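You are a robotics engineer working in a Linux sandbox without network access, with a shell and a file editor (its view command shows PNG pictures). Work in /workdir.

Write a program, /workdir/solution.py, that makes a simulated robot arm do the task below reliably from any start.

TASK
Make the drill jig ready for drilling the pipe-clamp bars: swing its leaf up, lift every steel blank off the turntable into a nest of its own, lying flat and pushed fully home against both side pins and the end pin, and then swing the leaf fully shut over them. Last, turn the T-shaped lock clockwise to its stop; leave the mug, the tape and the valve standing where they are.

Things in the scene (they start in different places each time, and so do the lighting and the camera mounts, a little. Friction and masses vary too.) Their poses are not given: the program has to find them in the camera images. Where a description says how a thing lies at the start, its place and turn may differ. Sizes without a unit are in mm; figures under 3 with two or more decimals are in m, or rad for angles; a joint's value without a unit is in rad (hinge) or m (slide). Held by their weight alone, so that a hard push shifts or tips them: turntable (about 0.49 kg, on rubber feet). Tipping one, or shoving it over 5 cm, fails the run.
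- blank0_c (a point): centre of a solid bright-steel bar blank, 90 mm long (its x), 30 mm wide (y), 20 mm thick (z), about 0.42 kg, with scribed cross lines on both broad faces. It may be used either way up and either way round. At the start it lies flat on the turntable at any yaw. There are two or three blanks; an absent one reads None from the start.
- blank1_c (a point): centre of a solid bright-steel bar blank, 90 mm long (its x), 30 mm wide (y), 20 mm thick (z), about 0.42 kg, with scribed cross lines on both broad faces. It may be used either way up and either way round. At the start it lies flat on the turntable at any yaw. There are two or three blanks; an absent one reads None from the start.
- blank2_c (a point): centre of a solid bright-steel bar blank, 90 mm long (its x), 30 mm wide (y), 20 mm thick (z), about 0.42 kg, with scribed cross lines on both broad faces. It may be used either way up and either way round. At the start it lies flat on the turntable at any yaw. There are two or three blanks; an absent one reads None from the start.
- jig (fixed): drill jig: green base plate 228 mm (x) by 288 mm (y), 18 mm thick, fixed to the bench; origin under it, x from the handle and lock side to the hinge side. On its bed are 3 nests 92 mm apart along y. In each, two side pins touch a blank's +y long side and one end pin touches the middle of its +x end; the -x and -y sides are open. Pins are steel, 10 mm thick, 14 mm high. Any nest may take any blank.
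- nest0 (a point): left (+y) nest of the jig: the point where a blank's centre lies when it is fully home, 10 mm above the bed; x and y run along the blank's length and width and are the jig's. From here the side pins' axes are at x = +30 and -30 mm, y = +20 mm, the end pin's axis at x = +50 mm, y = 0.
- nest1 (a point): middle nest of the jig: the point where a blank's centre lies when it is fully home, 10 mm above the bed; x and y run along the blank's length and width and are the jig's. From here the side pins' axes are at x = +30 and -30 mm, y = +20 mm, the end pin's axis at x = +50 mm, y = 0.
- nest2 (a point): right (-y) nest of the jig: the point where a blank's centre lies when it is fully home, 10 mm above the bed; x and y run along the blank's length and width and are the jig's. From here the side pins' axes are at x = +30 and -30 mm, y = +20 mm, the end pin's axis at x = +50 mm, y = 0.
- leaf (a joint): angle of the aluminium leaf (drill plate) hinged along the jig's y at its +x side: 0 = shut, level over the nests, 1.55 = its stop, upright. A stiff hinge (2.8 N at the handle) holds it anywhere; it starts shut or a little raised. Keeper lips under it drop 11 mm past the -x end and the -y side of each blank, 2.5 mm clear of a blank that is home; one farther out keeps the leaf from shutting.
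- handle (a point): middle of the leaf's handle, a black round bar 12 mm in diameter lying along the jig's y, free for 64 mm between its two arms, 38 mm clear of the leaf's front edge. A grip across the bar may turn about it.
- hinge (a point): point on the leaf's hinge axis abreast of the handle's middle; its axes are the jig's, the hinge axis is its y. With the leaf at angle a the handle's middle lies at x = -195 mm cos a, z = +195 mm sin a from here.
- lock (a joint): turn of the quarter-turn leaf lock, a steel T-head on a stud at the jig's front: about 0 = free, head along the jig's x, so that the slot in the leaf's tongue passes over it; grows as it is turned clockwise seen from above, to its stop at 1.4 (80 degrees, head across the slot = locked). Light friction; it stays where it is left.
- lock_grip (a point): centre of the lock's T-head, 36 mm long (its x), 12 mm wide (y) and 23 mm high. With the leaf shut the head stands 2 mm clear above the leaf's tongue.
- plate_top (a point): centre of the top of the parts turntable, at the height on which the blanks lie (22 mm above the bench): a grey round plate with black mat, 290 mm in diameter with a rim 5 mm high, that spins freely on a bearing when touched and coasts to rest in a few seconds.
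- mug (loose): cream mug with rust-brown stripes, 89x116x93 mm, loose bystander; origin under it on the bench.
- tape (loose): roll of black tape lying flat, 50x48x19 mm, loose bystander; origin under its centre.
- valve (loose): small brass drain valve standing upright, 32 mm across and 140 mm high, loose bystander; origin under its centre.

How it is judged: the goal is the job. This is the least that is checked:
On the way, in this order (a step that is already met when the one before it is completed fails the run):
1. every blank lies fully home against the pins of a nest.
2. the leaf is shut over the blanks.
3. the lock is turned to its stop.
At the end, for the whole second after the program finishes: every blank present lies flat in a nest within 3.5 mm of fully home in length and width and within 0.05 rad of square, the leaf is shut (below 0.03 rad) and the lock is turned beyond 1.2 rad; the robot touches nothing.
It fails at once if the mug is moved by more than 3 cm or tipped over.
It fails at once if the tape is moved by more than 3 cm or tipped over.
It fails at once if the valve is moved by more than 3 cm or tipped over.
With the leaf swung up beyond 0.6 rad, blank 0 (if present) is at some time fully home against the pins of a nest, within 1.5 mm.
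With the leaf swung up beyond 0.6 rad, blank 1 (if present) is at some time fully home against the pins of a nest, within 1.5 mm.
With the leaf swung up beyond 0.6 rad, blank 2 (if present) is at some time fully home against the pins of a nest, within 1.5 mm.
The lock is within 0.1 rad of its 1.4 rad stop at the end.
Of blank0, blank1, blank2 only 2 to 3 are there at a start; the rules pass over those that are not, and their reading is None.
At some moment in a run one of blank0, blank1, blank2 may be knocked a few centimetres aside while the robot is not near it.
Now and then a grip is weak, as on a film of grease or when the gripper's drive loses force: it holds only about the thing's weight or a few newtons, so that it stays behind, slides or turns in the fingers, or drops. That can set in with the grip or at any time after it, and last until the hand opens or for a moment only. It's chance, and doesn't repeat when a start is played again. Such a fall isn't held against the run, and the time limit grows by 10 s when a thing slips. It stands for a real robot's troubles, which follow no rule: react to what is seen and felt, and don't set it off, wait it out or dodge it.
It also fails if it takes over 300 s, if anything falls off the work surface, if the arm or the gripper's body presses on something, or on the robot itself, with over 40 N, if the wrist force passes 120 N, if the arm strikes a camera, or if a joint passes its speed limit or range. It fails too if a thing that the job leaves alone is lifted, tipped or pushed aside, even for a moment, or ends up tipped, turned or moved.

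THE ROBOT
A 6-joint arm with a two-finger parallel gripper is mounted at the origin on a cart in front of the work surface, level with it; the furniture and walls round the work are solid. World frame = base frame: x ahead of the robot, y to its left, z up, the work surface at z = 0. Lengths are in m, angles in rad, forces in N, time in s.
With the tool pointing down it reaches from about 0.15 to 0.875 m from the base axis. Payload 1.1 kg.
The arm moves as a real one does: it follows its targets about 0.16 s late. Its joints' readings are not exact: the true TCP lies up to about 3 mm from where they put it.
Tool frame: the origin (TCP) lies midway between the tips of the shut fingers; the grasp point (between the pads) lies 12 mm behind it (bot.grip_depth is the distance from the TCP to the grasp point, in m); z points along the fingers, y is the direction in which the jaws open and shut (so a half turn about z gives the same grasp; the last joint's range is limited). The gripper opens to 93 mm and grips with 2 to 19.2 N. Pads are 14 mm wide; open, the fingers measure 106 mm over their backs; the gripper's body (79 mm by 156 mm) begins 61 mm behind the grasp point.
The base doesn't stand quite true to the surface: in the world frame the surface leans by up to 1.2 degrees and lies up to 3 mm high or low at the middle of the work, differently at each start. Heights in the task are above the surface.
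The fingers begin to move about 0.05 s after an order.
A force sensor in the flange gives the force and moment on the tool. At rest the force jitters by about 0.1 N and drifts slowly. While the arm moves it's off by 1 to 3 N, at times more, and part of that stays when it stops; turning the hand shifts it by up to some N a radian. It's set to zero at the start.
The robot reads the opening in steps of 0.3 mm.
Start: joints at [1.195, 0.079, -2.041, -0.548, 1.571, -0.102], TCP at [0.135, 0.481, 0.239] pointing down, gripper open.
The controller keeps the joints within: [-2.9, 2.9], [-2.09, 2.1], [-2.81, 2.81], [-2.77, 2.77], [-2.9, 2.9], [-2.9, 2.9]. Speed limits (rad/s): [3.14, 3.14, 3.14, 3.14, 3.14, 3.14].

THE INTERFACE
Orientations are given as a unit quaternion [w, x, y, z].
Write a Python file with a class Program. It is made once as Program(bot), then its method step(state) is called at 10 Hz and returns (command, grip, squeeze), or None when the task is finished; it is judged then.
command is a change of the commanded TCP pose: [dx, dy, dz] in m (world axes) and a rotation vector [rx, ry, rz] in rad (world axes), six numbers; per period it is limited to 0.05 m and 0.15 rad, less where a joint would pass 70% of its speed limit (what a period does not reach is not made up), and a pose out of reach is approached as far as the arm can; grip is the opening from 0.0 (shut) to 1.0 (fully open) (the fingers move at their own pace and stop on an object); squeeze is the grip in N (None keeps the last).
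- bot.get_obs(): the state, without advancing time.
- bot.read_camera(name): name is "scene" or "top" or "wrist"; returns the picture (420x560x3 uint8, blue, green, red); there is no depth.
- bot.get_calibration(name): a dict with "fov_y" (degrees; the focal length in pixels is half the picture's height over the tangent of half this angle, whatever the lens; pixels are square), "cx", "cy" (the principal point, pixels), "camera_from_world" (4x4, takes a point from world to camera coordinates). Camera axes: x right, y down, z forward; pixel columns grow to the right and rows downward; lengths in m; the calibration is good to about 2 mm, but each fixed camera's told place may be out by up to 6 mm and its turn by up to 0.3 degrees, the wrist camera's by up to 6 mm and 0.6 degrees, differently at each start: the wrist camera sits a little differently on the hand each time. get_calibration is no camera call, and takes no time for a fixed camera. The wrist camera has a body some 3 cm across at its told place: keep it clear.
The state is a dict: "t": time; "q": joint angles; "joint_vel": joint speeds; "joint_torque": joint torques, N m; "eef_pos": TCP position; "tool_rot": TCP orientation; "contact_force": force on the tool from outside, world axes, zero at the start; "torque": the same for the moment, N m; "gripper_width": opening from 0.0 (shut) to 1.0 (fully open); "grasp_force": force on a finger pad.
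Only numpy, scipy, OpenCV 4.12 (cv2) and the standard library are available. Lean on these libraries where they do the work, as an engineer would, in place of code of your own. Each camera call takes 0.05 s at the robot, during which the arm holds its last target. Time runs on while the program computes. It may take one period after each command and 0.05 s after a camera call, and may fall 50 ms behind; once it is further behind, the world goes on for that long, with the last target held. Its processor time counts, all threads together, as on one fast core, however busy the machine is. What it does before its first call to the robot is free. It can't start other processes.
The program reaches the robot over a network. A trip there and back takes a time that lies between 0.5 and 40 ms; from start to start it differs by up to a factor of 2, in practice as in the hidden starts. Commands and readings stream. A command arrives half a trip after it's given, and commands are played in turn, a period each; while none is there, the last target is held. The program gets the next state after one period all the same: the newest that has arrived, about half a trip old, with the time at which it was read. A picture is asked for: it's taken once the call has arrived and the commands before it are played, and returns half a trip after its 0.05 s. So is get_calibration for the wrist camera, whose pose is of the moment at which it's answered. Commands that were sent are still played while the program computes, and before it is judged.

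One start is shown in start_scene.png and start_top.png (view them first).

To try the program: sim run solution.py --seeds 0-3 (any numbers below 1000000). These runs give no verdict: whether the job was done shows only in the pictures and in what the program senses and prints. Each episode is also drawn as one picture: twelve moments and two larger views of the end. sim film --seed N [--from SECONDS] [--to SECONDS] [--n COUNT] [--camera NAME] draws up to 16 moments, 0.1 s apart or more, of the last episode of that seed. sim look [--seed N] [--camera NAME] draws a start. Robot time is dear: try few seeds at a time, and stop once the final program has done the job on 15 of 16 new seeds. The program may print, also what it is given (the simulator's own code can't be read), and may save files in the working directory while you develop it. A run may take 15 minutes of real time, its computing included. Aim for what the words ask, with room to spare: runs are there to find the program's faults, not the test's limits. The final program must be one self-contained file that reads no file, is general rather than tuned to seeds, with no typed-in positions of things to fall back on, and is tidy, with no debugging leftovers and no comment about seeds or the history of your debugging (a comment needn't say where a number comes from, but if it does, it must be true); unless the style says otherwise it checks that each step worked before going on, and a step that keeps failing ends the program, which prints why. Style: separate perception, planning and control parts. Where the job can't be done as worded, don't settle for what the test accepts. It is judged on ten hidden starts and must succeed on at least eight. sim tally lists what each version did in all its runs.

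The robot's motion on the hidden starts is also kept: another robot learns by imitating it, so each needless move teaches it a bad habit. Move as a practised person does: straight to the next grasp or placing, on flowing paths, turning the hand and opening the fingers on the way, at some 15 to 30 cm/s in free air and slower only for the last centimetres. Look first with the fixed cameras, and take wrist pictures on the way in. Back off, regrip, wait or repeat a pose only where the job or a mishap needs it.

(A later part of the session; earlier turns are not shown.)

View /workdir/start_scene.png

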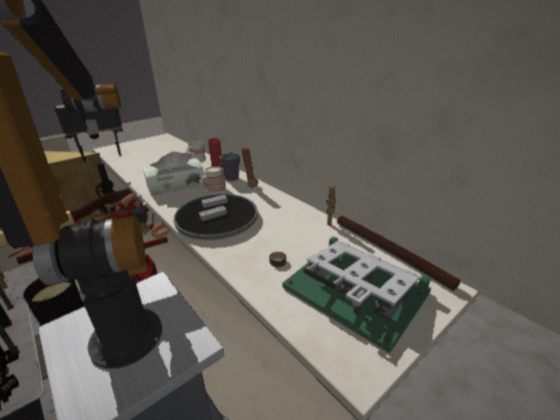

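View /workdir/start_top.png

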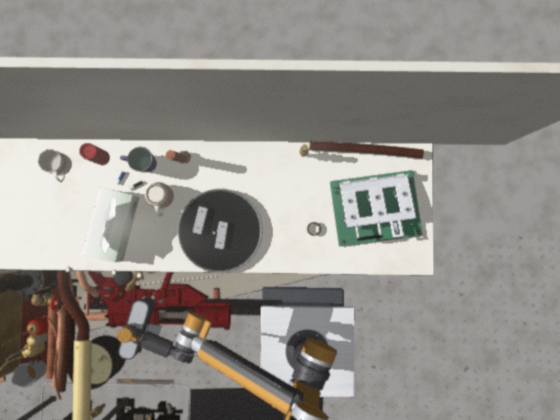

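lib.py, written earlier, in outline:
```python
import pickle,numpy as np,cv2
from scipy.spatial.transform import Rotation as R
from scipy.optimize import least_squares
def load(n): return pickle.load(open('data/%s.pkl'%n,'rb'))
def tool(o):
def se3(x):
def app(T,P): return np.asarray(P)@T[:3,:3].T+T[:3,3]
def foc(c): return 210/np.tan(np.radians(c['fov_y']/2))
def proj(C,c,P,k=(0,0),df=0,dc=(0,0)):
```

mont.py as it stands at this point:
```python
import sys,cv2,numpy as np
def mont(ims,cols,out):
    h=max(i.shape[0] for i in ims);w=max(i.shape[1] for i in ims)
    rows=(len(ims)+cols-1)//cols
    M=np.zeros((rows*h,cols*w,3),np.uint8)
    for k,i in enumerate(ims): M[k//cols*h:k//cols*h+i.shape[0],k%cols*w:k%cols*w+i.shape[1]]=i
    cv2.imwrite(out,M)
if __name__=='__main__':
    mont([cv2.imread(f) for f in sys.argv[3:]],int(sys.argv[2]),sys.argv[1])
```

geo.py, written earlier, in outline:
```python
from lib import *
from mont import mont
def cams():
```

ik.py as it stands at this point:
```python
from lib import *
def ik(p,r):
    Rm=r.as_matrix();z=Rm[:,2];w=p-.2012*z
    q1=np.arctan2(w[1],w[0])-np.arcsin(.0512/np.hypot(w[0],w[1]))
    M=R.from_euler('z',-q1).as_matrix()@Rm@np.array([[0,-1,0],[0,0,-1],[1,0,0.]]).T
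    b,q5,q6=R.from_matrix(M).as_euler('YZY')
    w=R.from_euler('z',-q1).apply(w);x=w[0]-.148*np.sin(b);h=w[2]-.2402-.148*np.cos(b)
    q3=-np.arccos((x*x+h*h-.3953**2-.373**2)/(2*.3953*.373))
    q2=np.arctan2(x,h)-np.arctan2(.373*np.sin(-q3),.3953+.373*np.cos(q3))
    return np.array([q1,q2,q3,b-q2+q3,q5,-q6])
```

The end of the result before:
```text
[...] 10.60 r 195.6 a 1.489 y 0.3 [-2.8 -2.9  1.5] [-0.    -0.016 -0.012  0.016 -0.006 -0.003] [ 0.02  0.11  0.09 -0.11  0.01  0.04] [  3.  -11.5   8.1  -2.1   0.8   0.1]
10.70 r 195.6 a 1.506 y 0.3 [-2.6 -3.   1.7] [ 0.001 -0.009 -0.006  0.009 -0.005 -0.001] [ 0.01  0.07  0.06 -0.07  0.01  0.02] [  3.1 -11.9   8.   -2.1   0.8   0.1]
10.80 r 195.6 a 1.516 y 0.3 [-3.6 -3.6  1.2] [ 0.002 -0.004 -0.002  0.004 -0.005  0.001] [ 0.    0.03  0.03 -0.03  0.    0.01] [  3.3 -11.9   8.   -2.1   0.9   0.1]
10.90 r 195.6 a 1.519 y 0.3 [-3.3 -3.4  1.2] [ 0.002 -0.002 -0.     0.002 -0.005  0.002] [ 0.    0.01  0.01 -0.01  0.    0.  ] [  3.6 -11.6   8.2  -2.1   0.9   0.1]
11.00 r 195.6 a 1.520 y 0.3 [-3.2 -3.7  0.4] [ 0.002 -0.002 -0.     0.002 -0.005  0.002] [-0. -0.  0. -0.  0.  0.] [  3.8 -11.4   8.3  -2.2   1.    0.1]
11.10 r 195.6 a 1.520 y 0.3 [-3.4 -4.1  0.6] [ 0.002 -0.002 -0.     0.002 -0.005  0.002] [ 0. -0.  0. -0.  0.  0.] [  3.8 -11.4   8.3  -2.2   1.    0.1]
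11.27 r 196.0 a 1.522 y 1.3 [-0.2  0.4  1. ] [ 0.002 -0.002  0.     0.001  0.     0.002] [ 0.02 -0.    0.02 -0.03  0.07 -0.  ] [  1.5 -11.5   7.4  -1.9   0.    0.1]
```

```bash
cd /workdir; python3 - <<'E'
from lib import *
from mont import mont
l0,p0=load('survey0');l1,p1=load('survey1')
ims=[]
for p in(p0[8],p1[18],p1[2],p0[17]):
    print(p['st']['gripper_width'])
    o=cv2.resize((255*(p['im'][250:420,60:520]/255.)**.55).astype(np.uint8),None,fx=4,fy=4,interpolation=cv2.INTER_CUBIC);g=o.copy()
    for u in range(60,520,10):
        x=int((u-60+.5)*4);cv2.line(g,(x,0),(x,700),(0,0,255));
        if u%20==0:cv2.putText(o,str(u),(x-12,12),0,.45,(255,0,0))
    for v in range(250,420,10):
        x=int((v-250+.5)*4);cv2.line(g,(0,x),(2000,x),(0,0,255));cv2.putText(o,str(v),(0,x),0,.45,(255,0,0))
    ims.append(cv2.addWeighted(o,.85,g,.15,0))
mont(ims[:2],1,'m1.png');mont(ims[2:],1,'m2.png')
E
for s in $(seq 6 29); do sim look --seed $s --camera top; done > looks.txt; python3 - <<'E'
import cv2
from mont import mont
f=[l.split()[1] for l in open('/workdir/looks.txt')]
mont([cv2.resize(cv2.imread(x)[120:300,130:450],None,fx=1.4,fy=1.4) for x in f],4,'/workdir/m3.png')
E
```

View /workdir/m1.png

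View /workdir/m2.png

View /workdir/m3.png

```text
1.0011168384879725
1.0011168384879725
0.4510846219931271
0.2997530068728522
```

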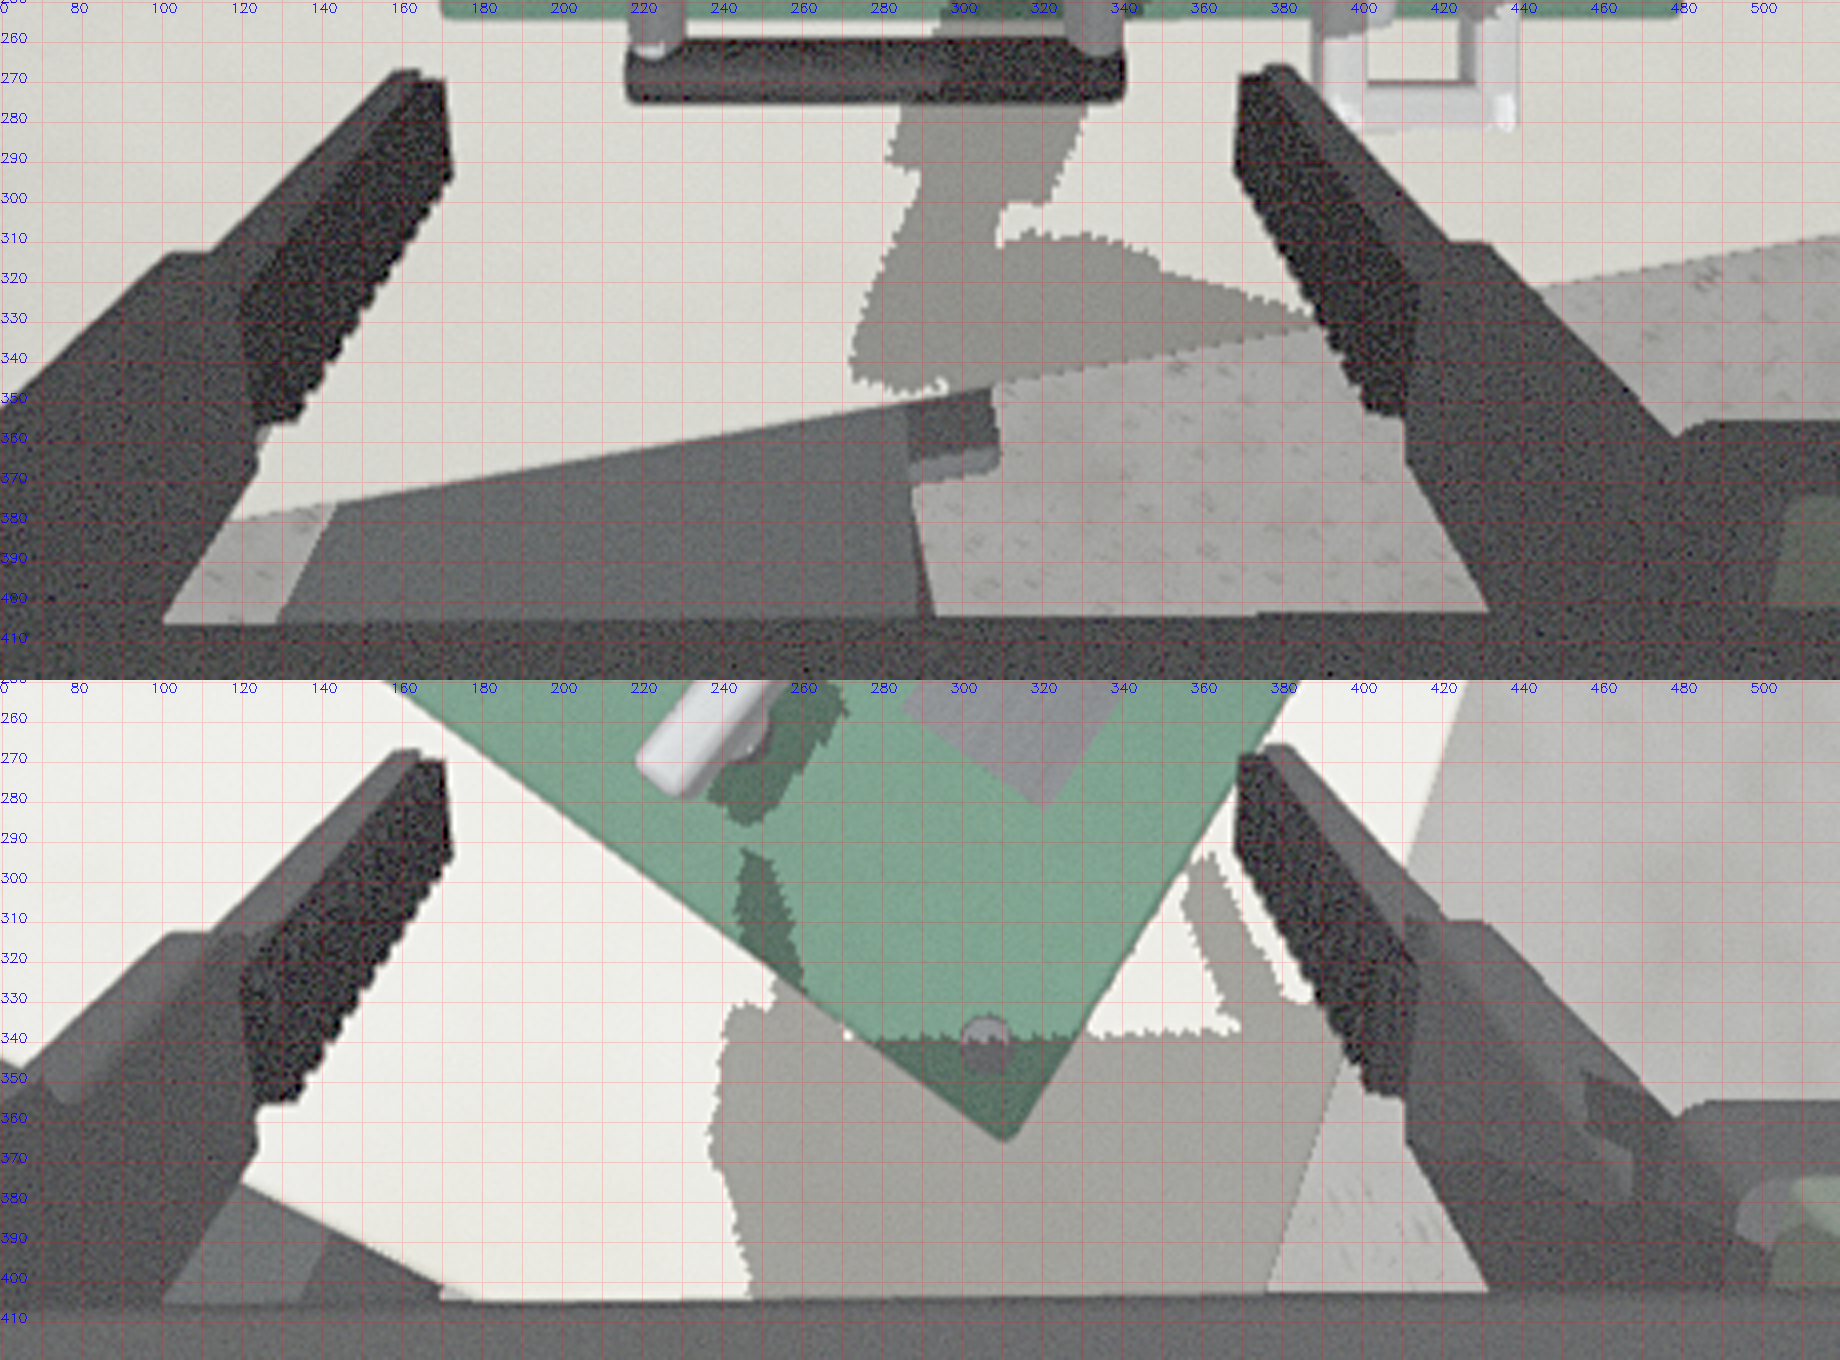

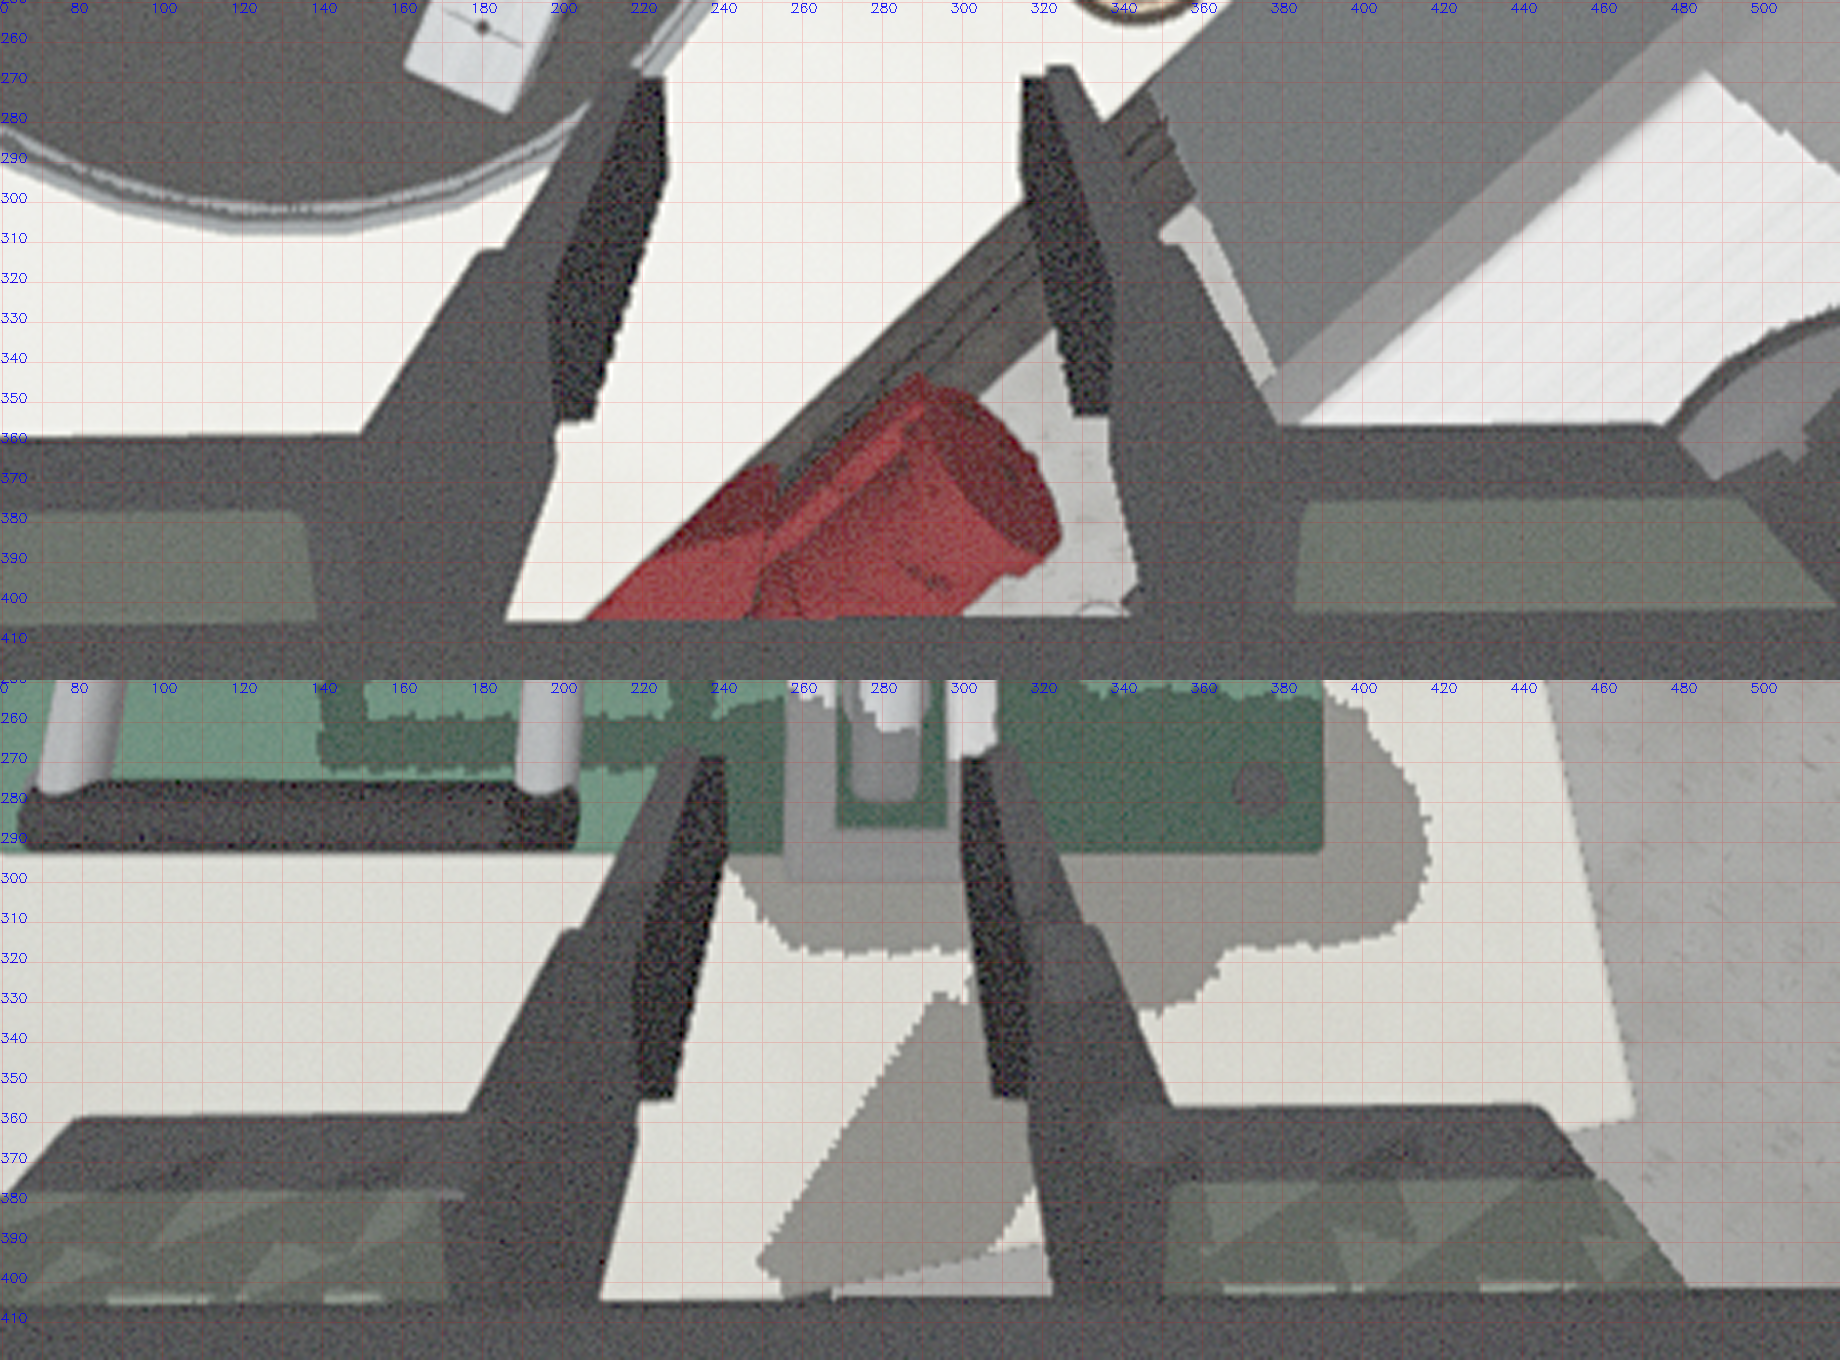

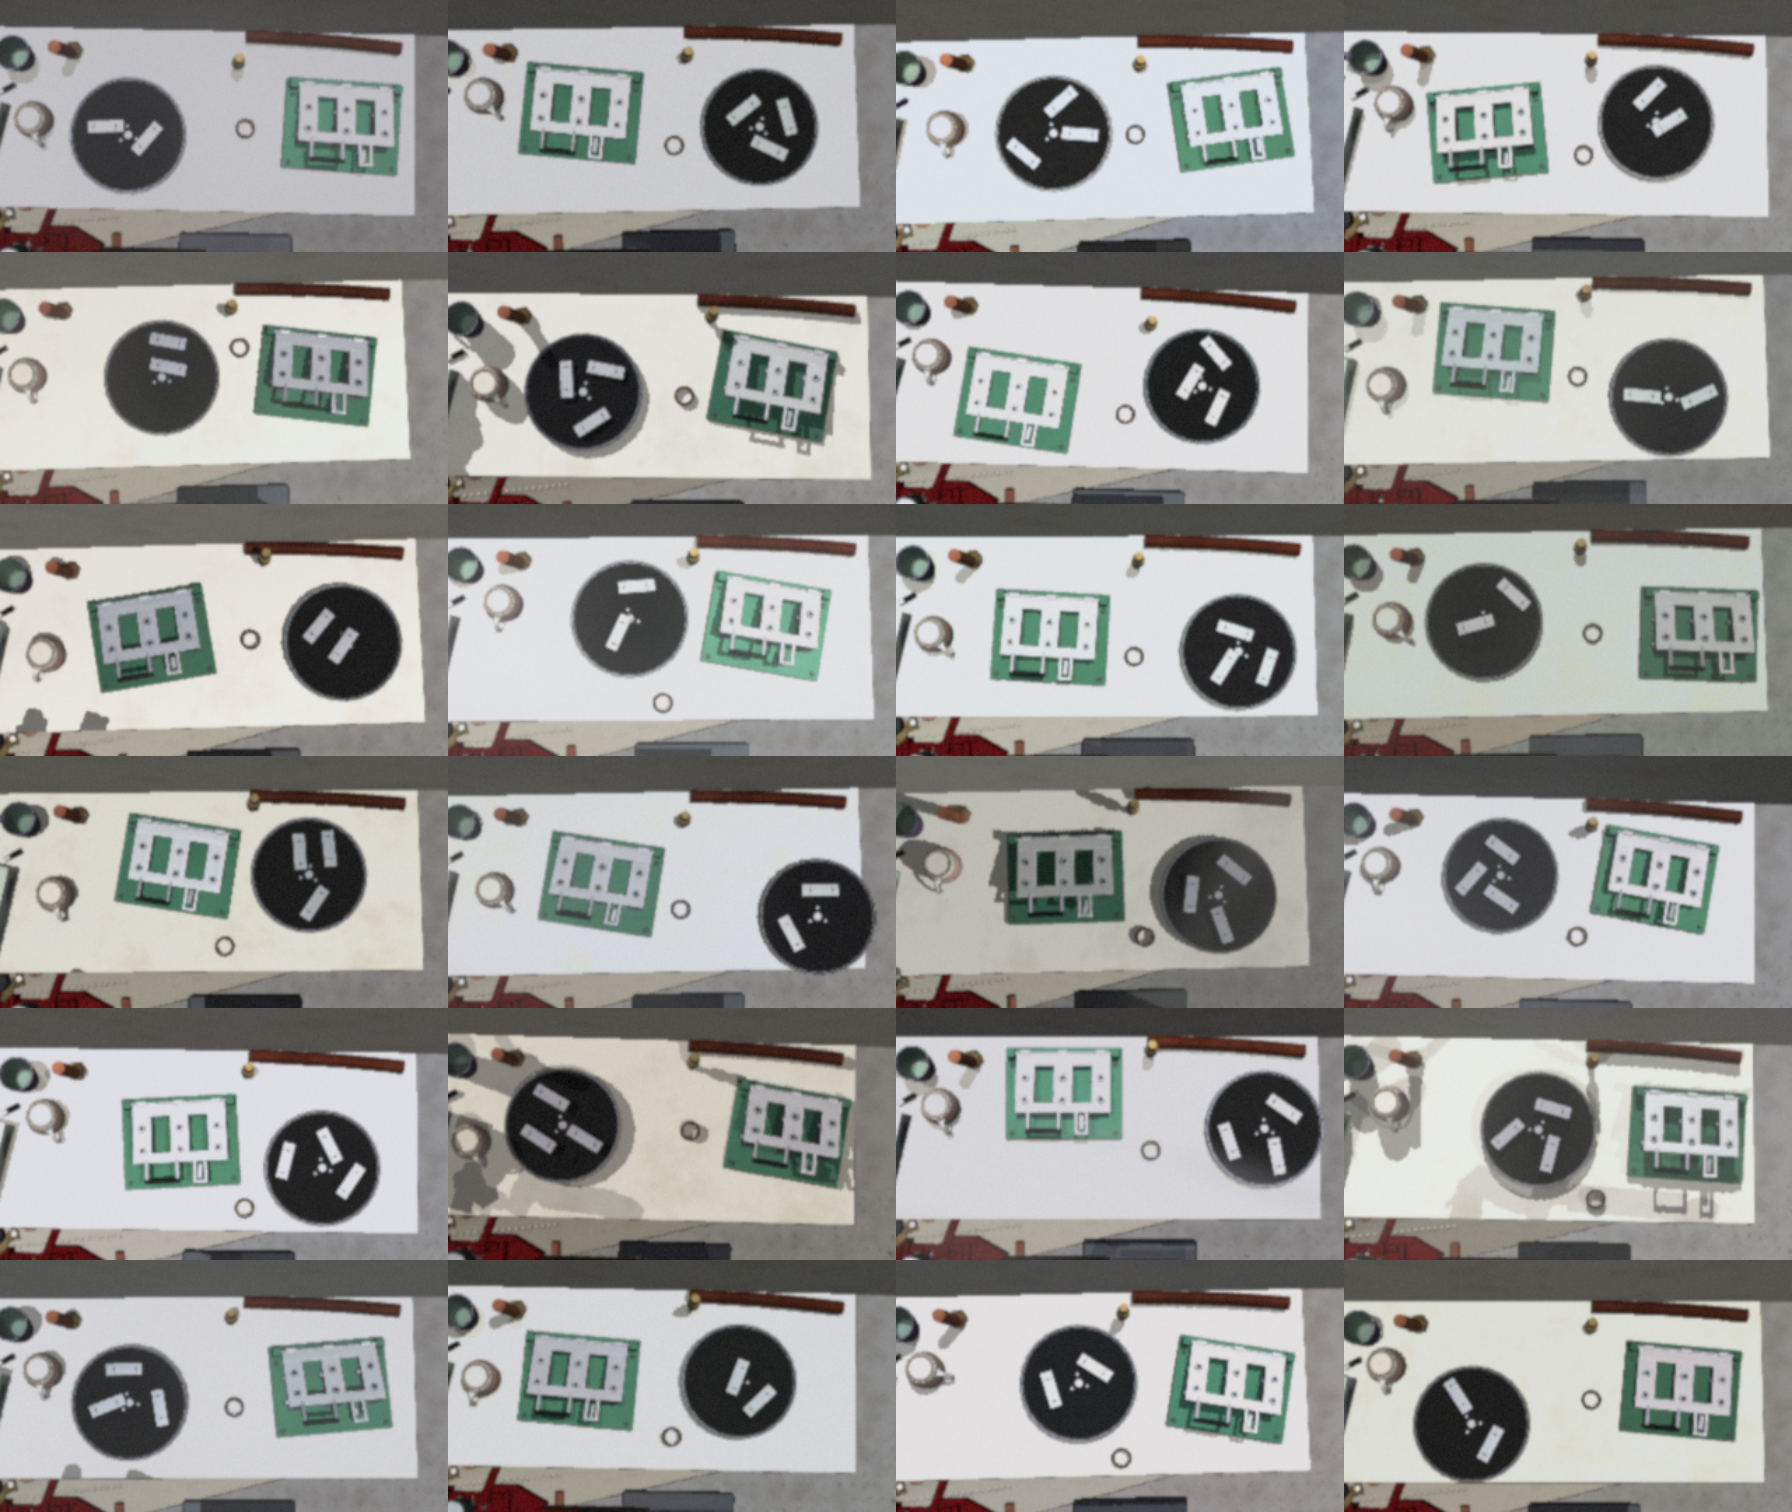

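```bash
cd /workdir; cat > ba2.py <<'E'
from lib import *
from geo import ortho
from mont import mont
l0,p0=load('survey0');l1,p1=load('survey1');X0,_,P=pickle.load(open('data/ba0.pkl','rb'))
L=R.from_euler('ZYX',[-0.1822,0.2467,0.0214]);o=np.array([.4912,-.2445,.0712]);Jr=R.from_euler('ZYX',[-0.1822,0.004,0.0208])
J0=np.eye(4);J0[:3,:3]=Jr.as_matrix();J0[:3,3]=o+L.apply([.093,.045,-.008])-Jr.apply([.096,.045,.048])
pins=np.array([[.003+x,n+y,.032] for n in(.092,0,-.092) for x,y in((.05,0),(.03,.02),(-.03,.02))])
B=np.array([[x,y,0] for x in(.0275,-.0275) for y in(.092,0,-.092)])
def bright(im,uv):
    g=cv2.cvtColor(im,cv2.COLOR_BGR2GRAY).astype(np.float32);r=14
    u,v=np.round(uv).astype(int)
    if not(r<u<559-r and r<v<419-r):return None
    w=g[v-r:v+r+1,u-r:u+r+1];hi=np.median(w[r-2:r+3,r-2:r+3])
    if hi<140:return None
    m=(w>hi-25).astype(np.uint8);n,l=cv2.connectedComponents(m,connectivity=4);m=l==l[r,r]
    if m[0].any() or m[-1].any() or m[:,0].any() or m[:,-1].any():return None
    yy,xx=np.mgrid[-r:r+1,-r:r+1];return np.array([u+xx[m].mean(),v+yy[m].mean()])
views=[];obs=[]
for i in list(range(3,15)):views.append(p0[i])
for i in(14,15,16,17,18,25,26,27,29,10):views.append(p1[i])
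for k,p in enumerate(views):
    C=np.linalg.inv(tool(p['st'])@X0)
    if k<3:c=[('d',j,dot(p['im'],proj(C,p['cal'],P[6+j]),10)) for j in range(6)]
    elif k<12 or k==21:c=[('b',j,dot(p['im'],proj(C,p['cal'],P[j]),12)) for j in range(6)]
    else:c=[('p',j,bright(p['im'],proj(C@J0,p['cal'],pins[j]))) for j in range(9)]
    obs+=[(k,)+a for a in c if a[2] is not None]
print(len(obs))
from ik import ik
def fk(q):
    r=lambda a,t:R.from_euler(a,t);R1=r('z',q[0]);R2=R1*r('y',q[1]);R3=R1*r('y',q[1]-q[2]);R4=R1*r('y',q[1]-q[2]+q[3]);R5=R4*r('z',q[4])
    T=np.eye(4);T[:3,:3]=(R5*r('y',-q[5])).as_matrix()@np.array([[0,-1,0],[0,0,-1],[1,0,0.]])
    T[:3,3]=R1.apply([0,.0512,.2402])+R2.apply([0,0,.3953])+R3.apply([0,0,.373])+R4.apply([0,0,.148])+R5.apply([0,-.2012,0]);return T
n=len(views)
def unpack(x):
    return X0@se3(x[:6]),J0@se3(x[6:12]),J0@se3(x[12:18]),x[18:24],x[24:42].reshape(6,3),x[42:].reshape(n,6)
def res(x):
    X,J,Lf,dq,D,e=unpack(x)
    C=[np.linalg.inv(fk(v['st']['q']+dq+e[k])@X) for k,v in enumerate(views)]
    W={'p':app(J,pins),'b':app(Lf,B),'d':D}
    return np.r_[np.concatenate([proj(C[k],views[k]['cal'],W[t][j])-uv for k,t,j,uv in obs])/.25,dq/.003,e.ravel()/.0005,(np.linalg.norm(D[::2]-D[1::2],axis=1)-.055)/.0001]
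Lm=np.eye(4);Lm[:3,:3]=L.as_matrix();Lm[:3,3]=o;Lm=np.linalg.inv(J0)@Lm
s=least_squares(res,np.r_[np.zeros(12),Lm[:3,3],R.from_matrix(Lm[:3,:3]).as_rotvec(),np.zeros(6),P[6:].ravel(),np.zeros(6*n)],loss='soft_l1',x_scale=.001,max_nfev=25)
X,J,Lf,dq,D,e=unpack(s.x);print(X,R.from_matrix(X[:3,:3]).as_rotvec(),J,dq,e.std(0),np.median(np.abs(s.fun[:2*len(obs)]))*.25,sep='\n')
print('sd',np.sqrt(np.diag(np.linalg.inv(s.jac.T@s.jac)))[:6])
Lj=np.linalg.inv(J)@Lf;print(Lj[:3,3],R.from_matrix(Lj[:3,:3]).as_rotvec());print(app(np.linalg.inv(J),D))
C=[np.linalg.inv(fk(v['st']['q']+dq+e[k])@X) for k,v in enumerate(views)]
pickle.dump((X,J,Lf,C,views,dq),open('data/ba2.pkl','wb'))
mont([ortho(views[k]['im'],C[k]@J,views[k]['cal'],.018,(-.125,.125),(-.16,.16),3000) for k in(12,13,15,16)],2,'m1.png')
# timing of pictures taken in motion
for i in(4,5,6,7,8,9):
    p=p1[i];T0=tool([l for l in l1 if l['t']==p['t0']][0]);T1=tool(p['st']);out=[]
    for u in(-.5,0,.25,.5,.75,1,1.5):
        q=[l for l in l1 if l['t']==p['t0']][0]['q'];Cc=np.linalg.inv(fk(q+u*(p['st']['q']-q)+dq)@X);uv=proj(Cc,p['cal'],app(Lf,B))
        d=[(dot(p['im'],a,12),a) for a in uv];d=[a-b for a,b in d if a is not None];out.append(np.sqrt(np.mean(np.square(d))) if d else -1)
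    print(i,p['st']['t']-p['t0'],np.linalg.norm(T1[:3,3]-T0[:3,3]),np.array(out))
E
python3 ba2.py
```

View /workdir/m1.png

```text
129
[[ 0.0076 -0.9682 -0.25    0.0684]
 [ 0.9999  0.0053  0.0099  0.0032]
 [-0.0083 -0.2501  0.9682 -0.1402]
 [ 0.      0.      0.      1.    ]]
[-0.2055 -0.191   1.5552]
[[ 0.9816  0.1909  0.0011  0.4793]
 [-0.1909  0.9815 -0.0112 -0.2434]
 [-0.0032  0.0108  0.9999 -0.0027]
 [ 0.      0.      0.      1.    ]]
[-0.     -0.0007  0.0004  0.0023 -0.0074  0.    ]
[0.0001 0.0001 0.0001 0.     0.     0.0001]
0.036214920808298245
sd [0.0003 0.0003 0.0004 0.0011 0.0012 0.0032]
[ 0.0104 -0.0001  0.0743] [ 0.0006  0.2476 -0.0002]
[[ 0.0145  0.4462  0.0426]
 [-0.0359  0.4242  0.0429]
 [ 0.0362  0.36    0.0426]
 [ 0.0179  0.3081  0.0426]
 [-0.139   0.3745  0.0432]
 [-0.1132  0.326   0.0423]]
4 0.06660000000000021 0.011250081385859095 [11.56    4.1595  0.2066  3.7694  7.7186 11.1563 -1.    ]
5 0.06669999999999998 0.0034240717749136475 [3.6107 1.3665 0.2519 0.882  2.0023 3.2861 5.6458]
6 0.06669999999999998 0.0025568717866294556 [1.611  1.5303 1.5723 1.6671 1.9503 2.1264 2.5618]
7 0.06660000000000021 0.005696160947542362 [2.7024 0.9368 0.059  0.8894 1.8223 2.7708 4.7143]
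8 0.06669999999999998 0.005890405326075933 [3.524  1.1954 0.0564 1.221  2.46   3.722  6.3157]
9 0.06669999999999998 0.003660524637450701 [2.9572 1.0252 0.0765 0.9514 1.977  3.0158 5.1332]
```

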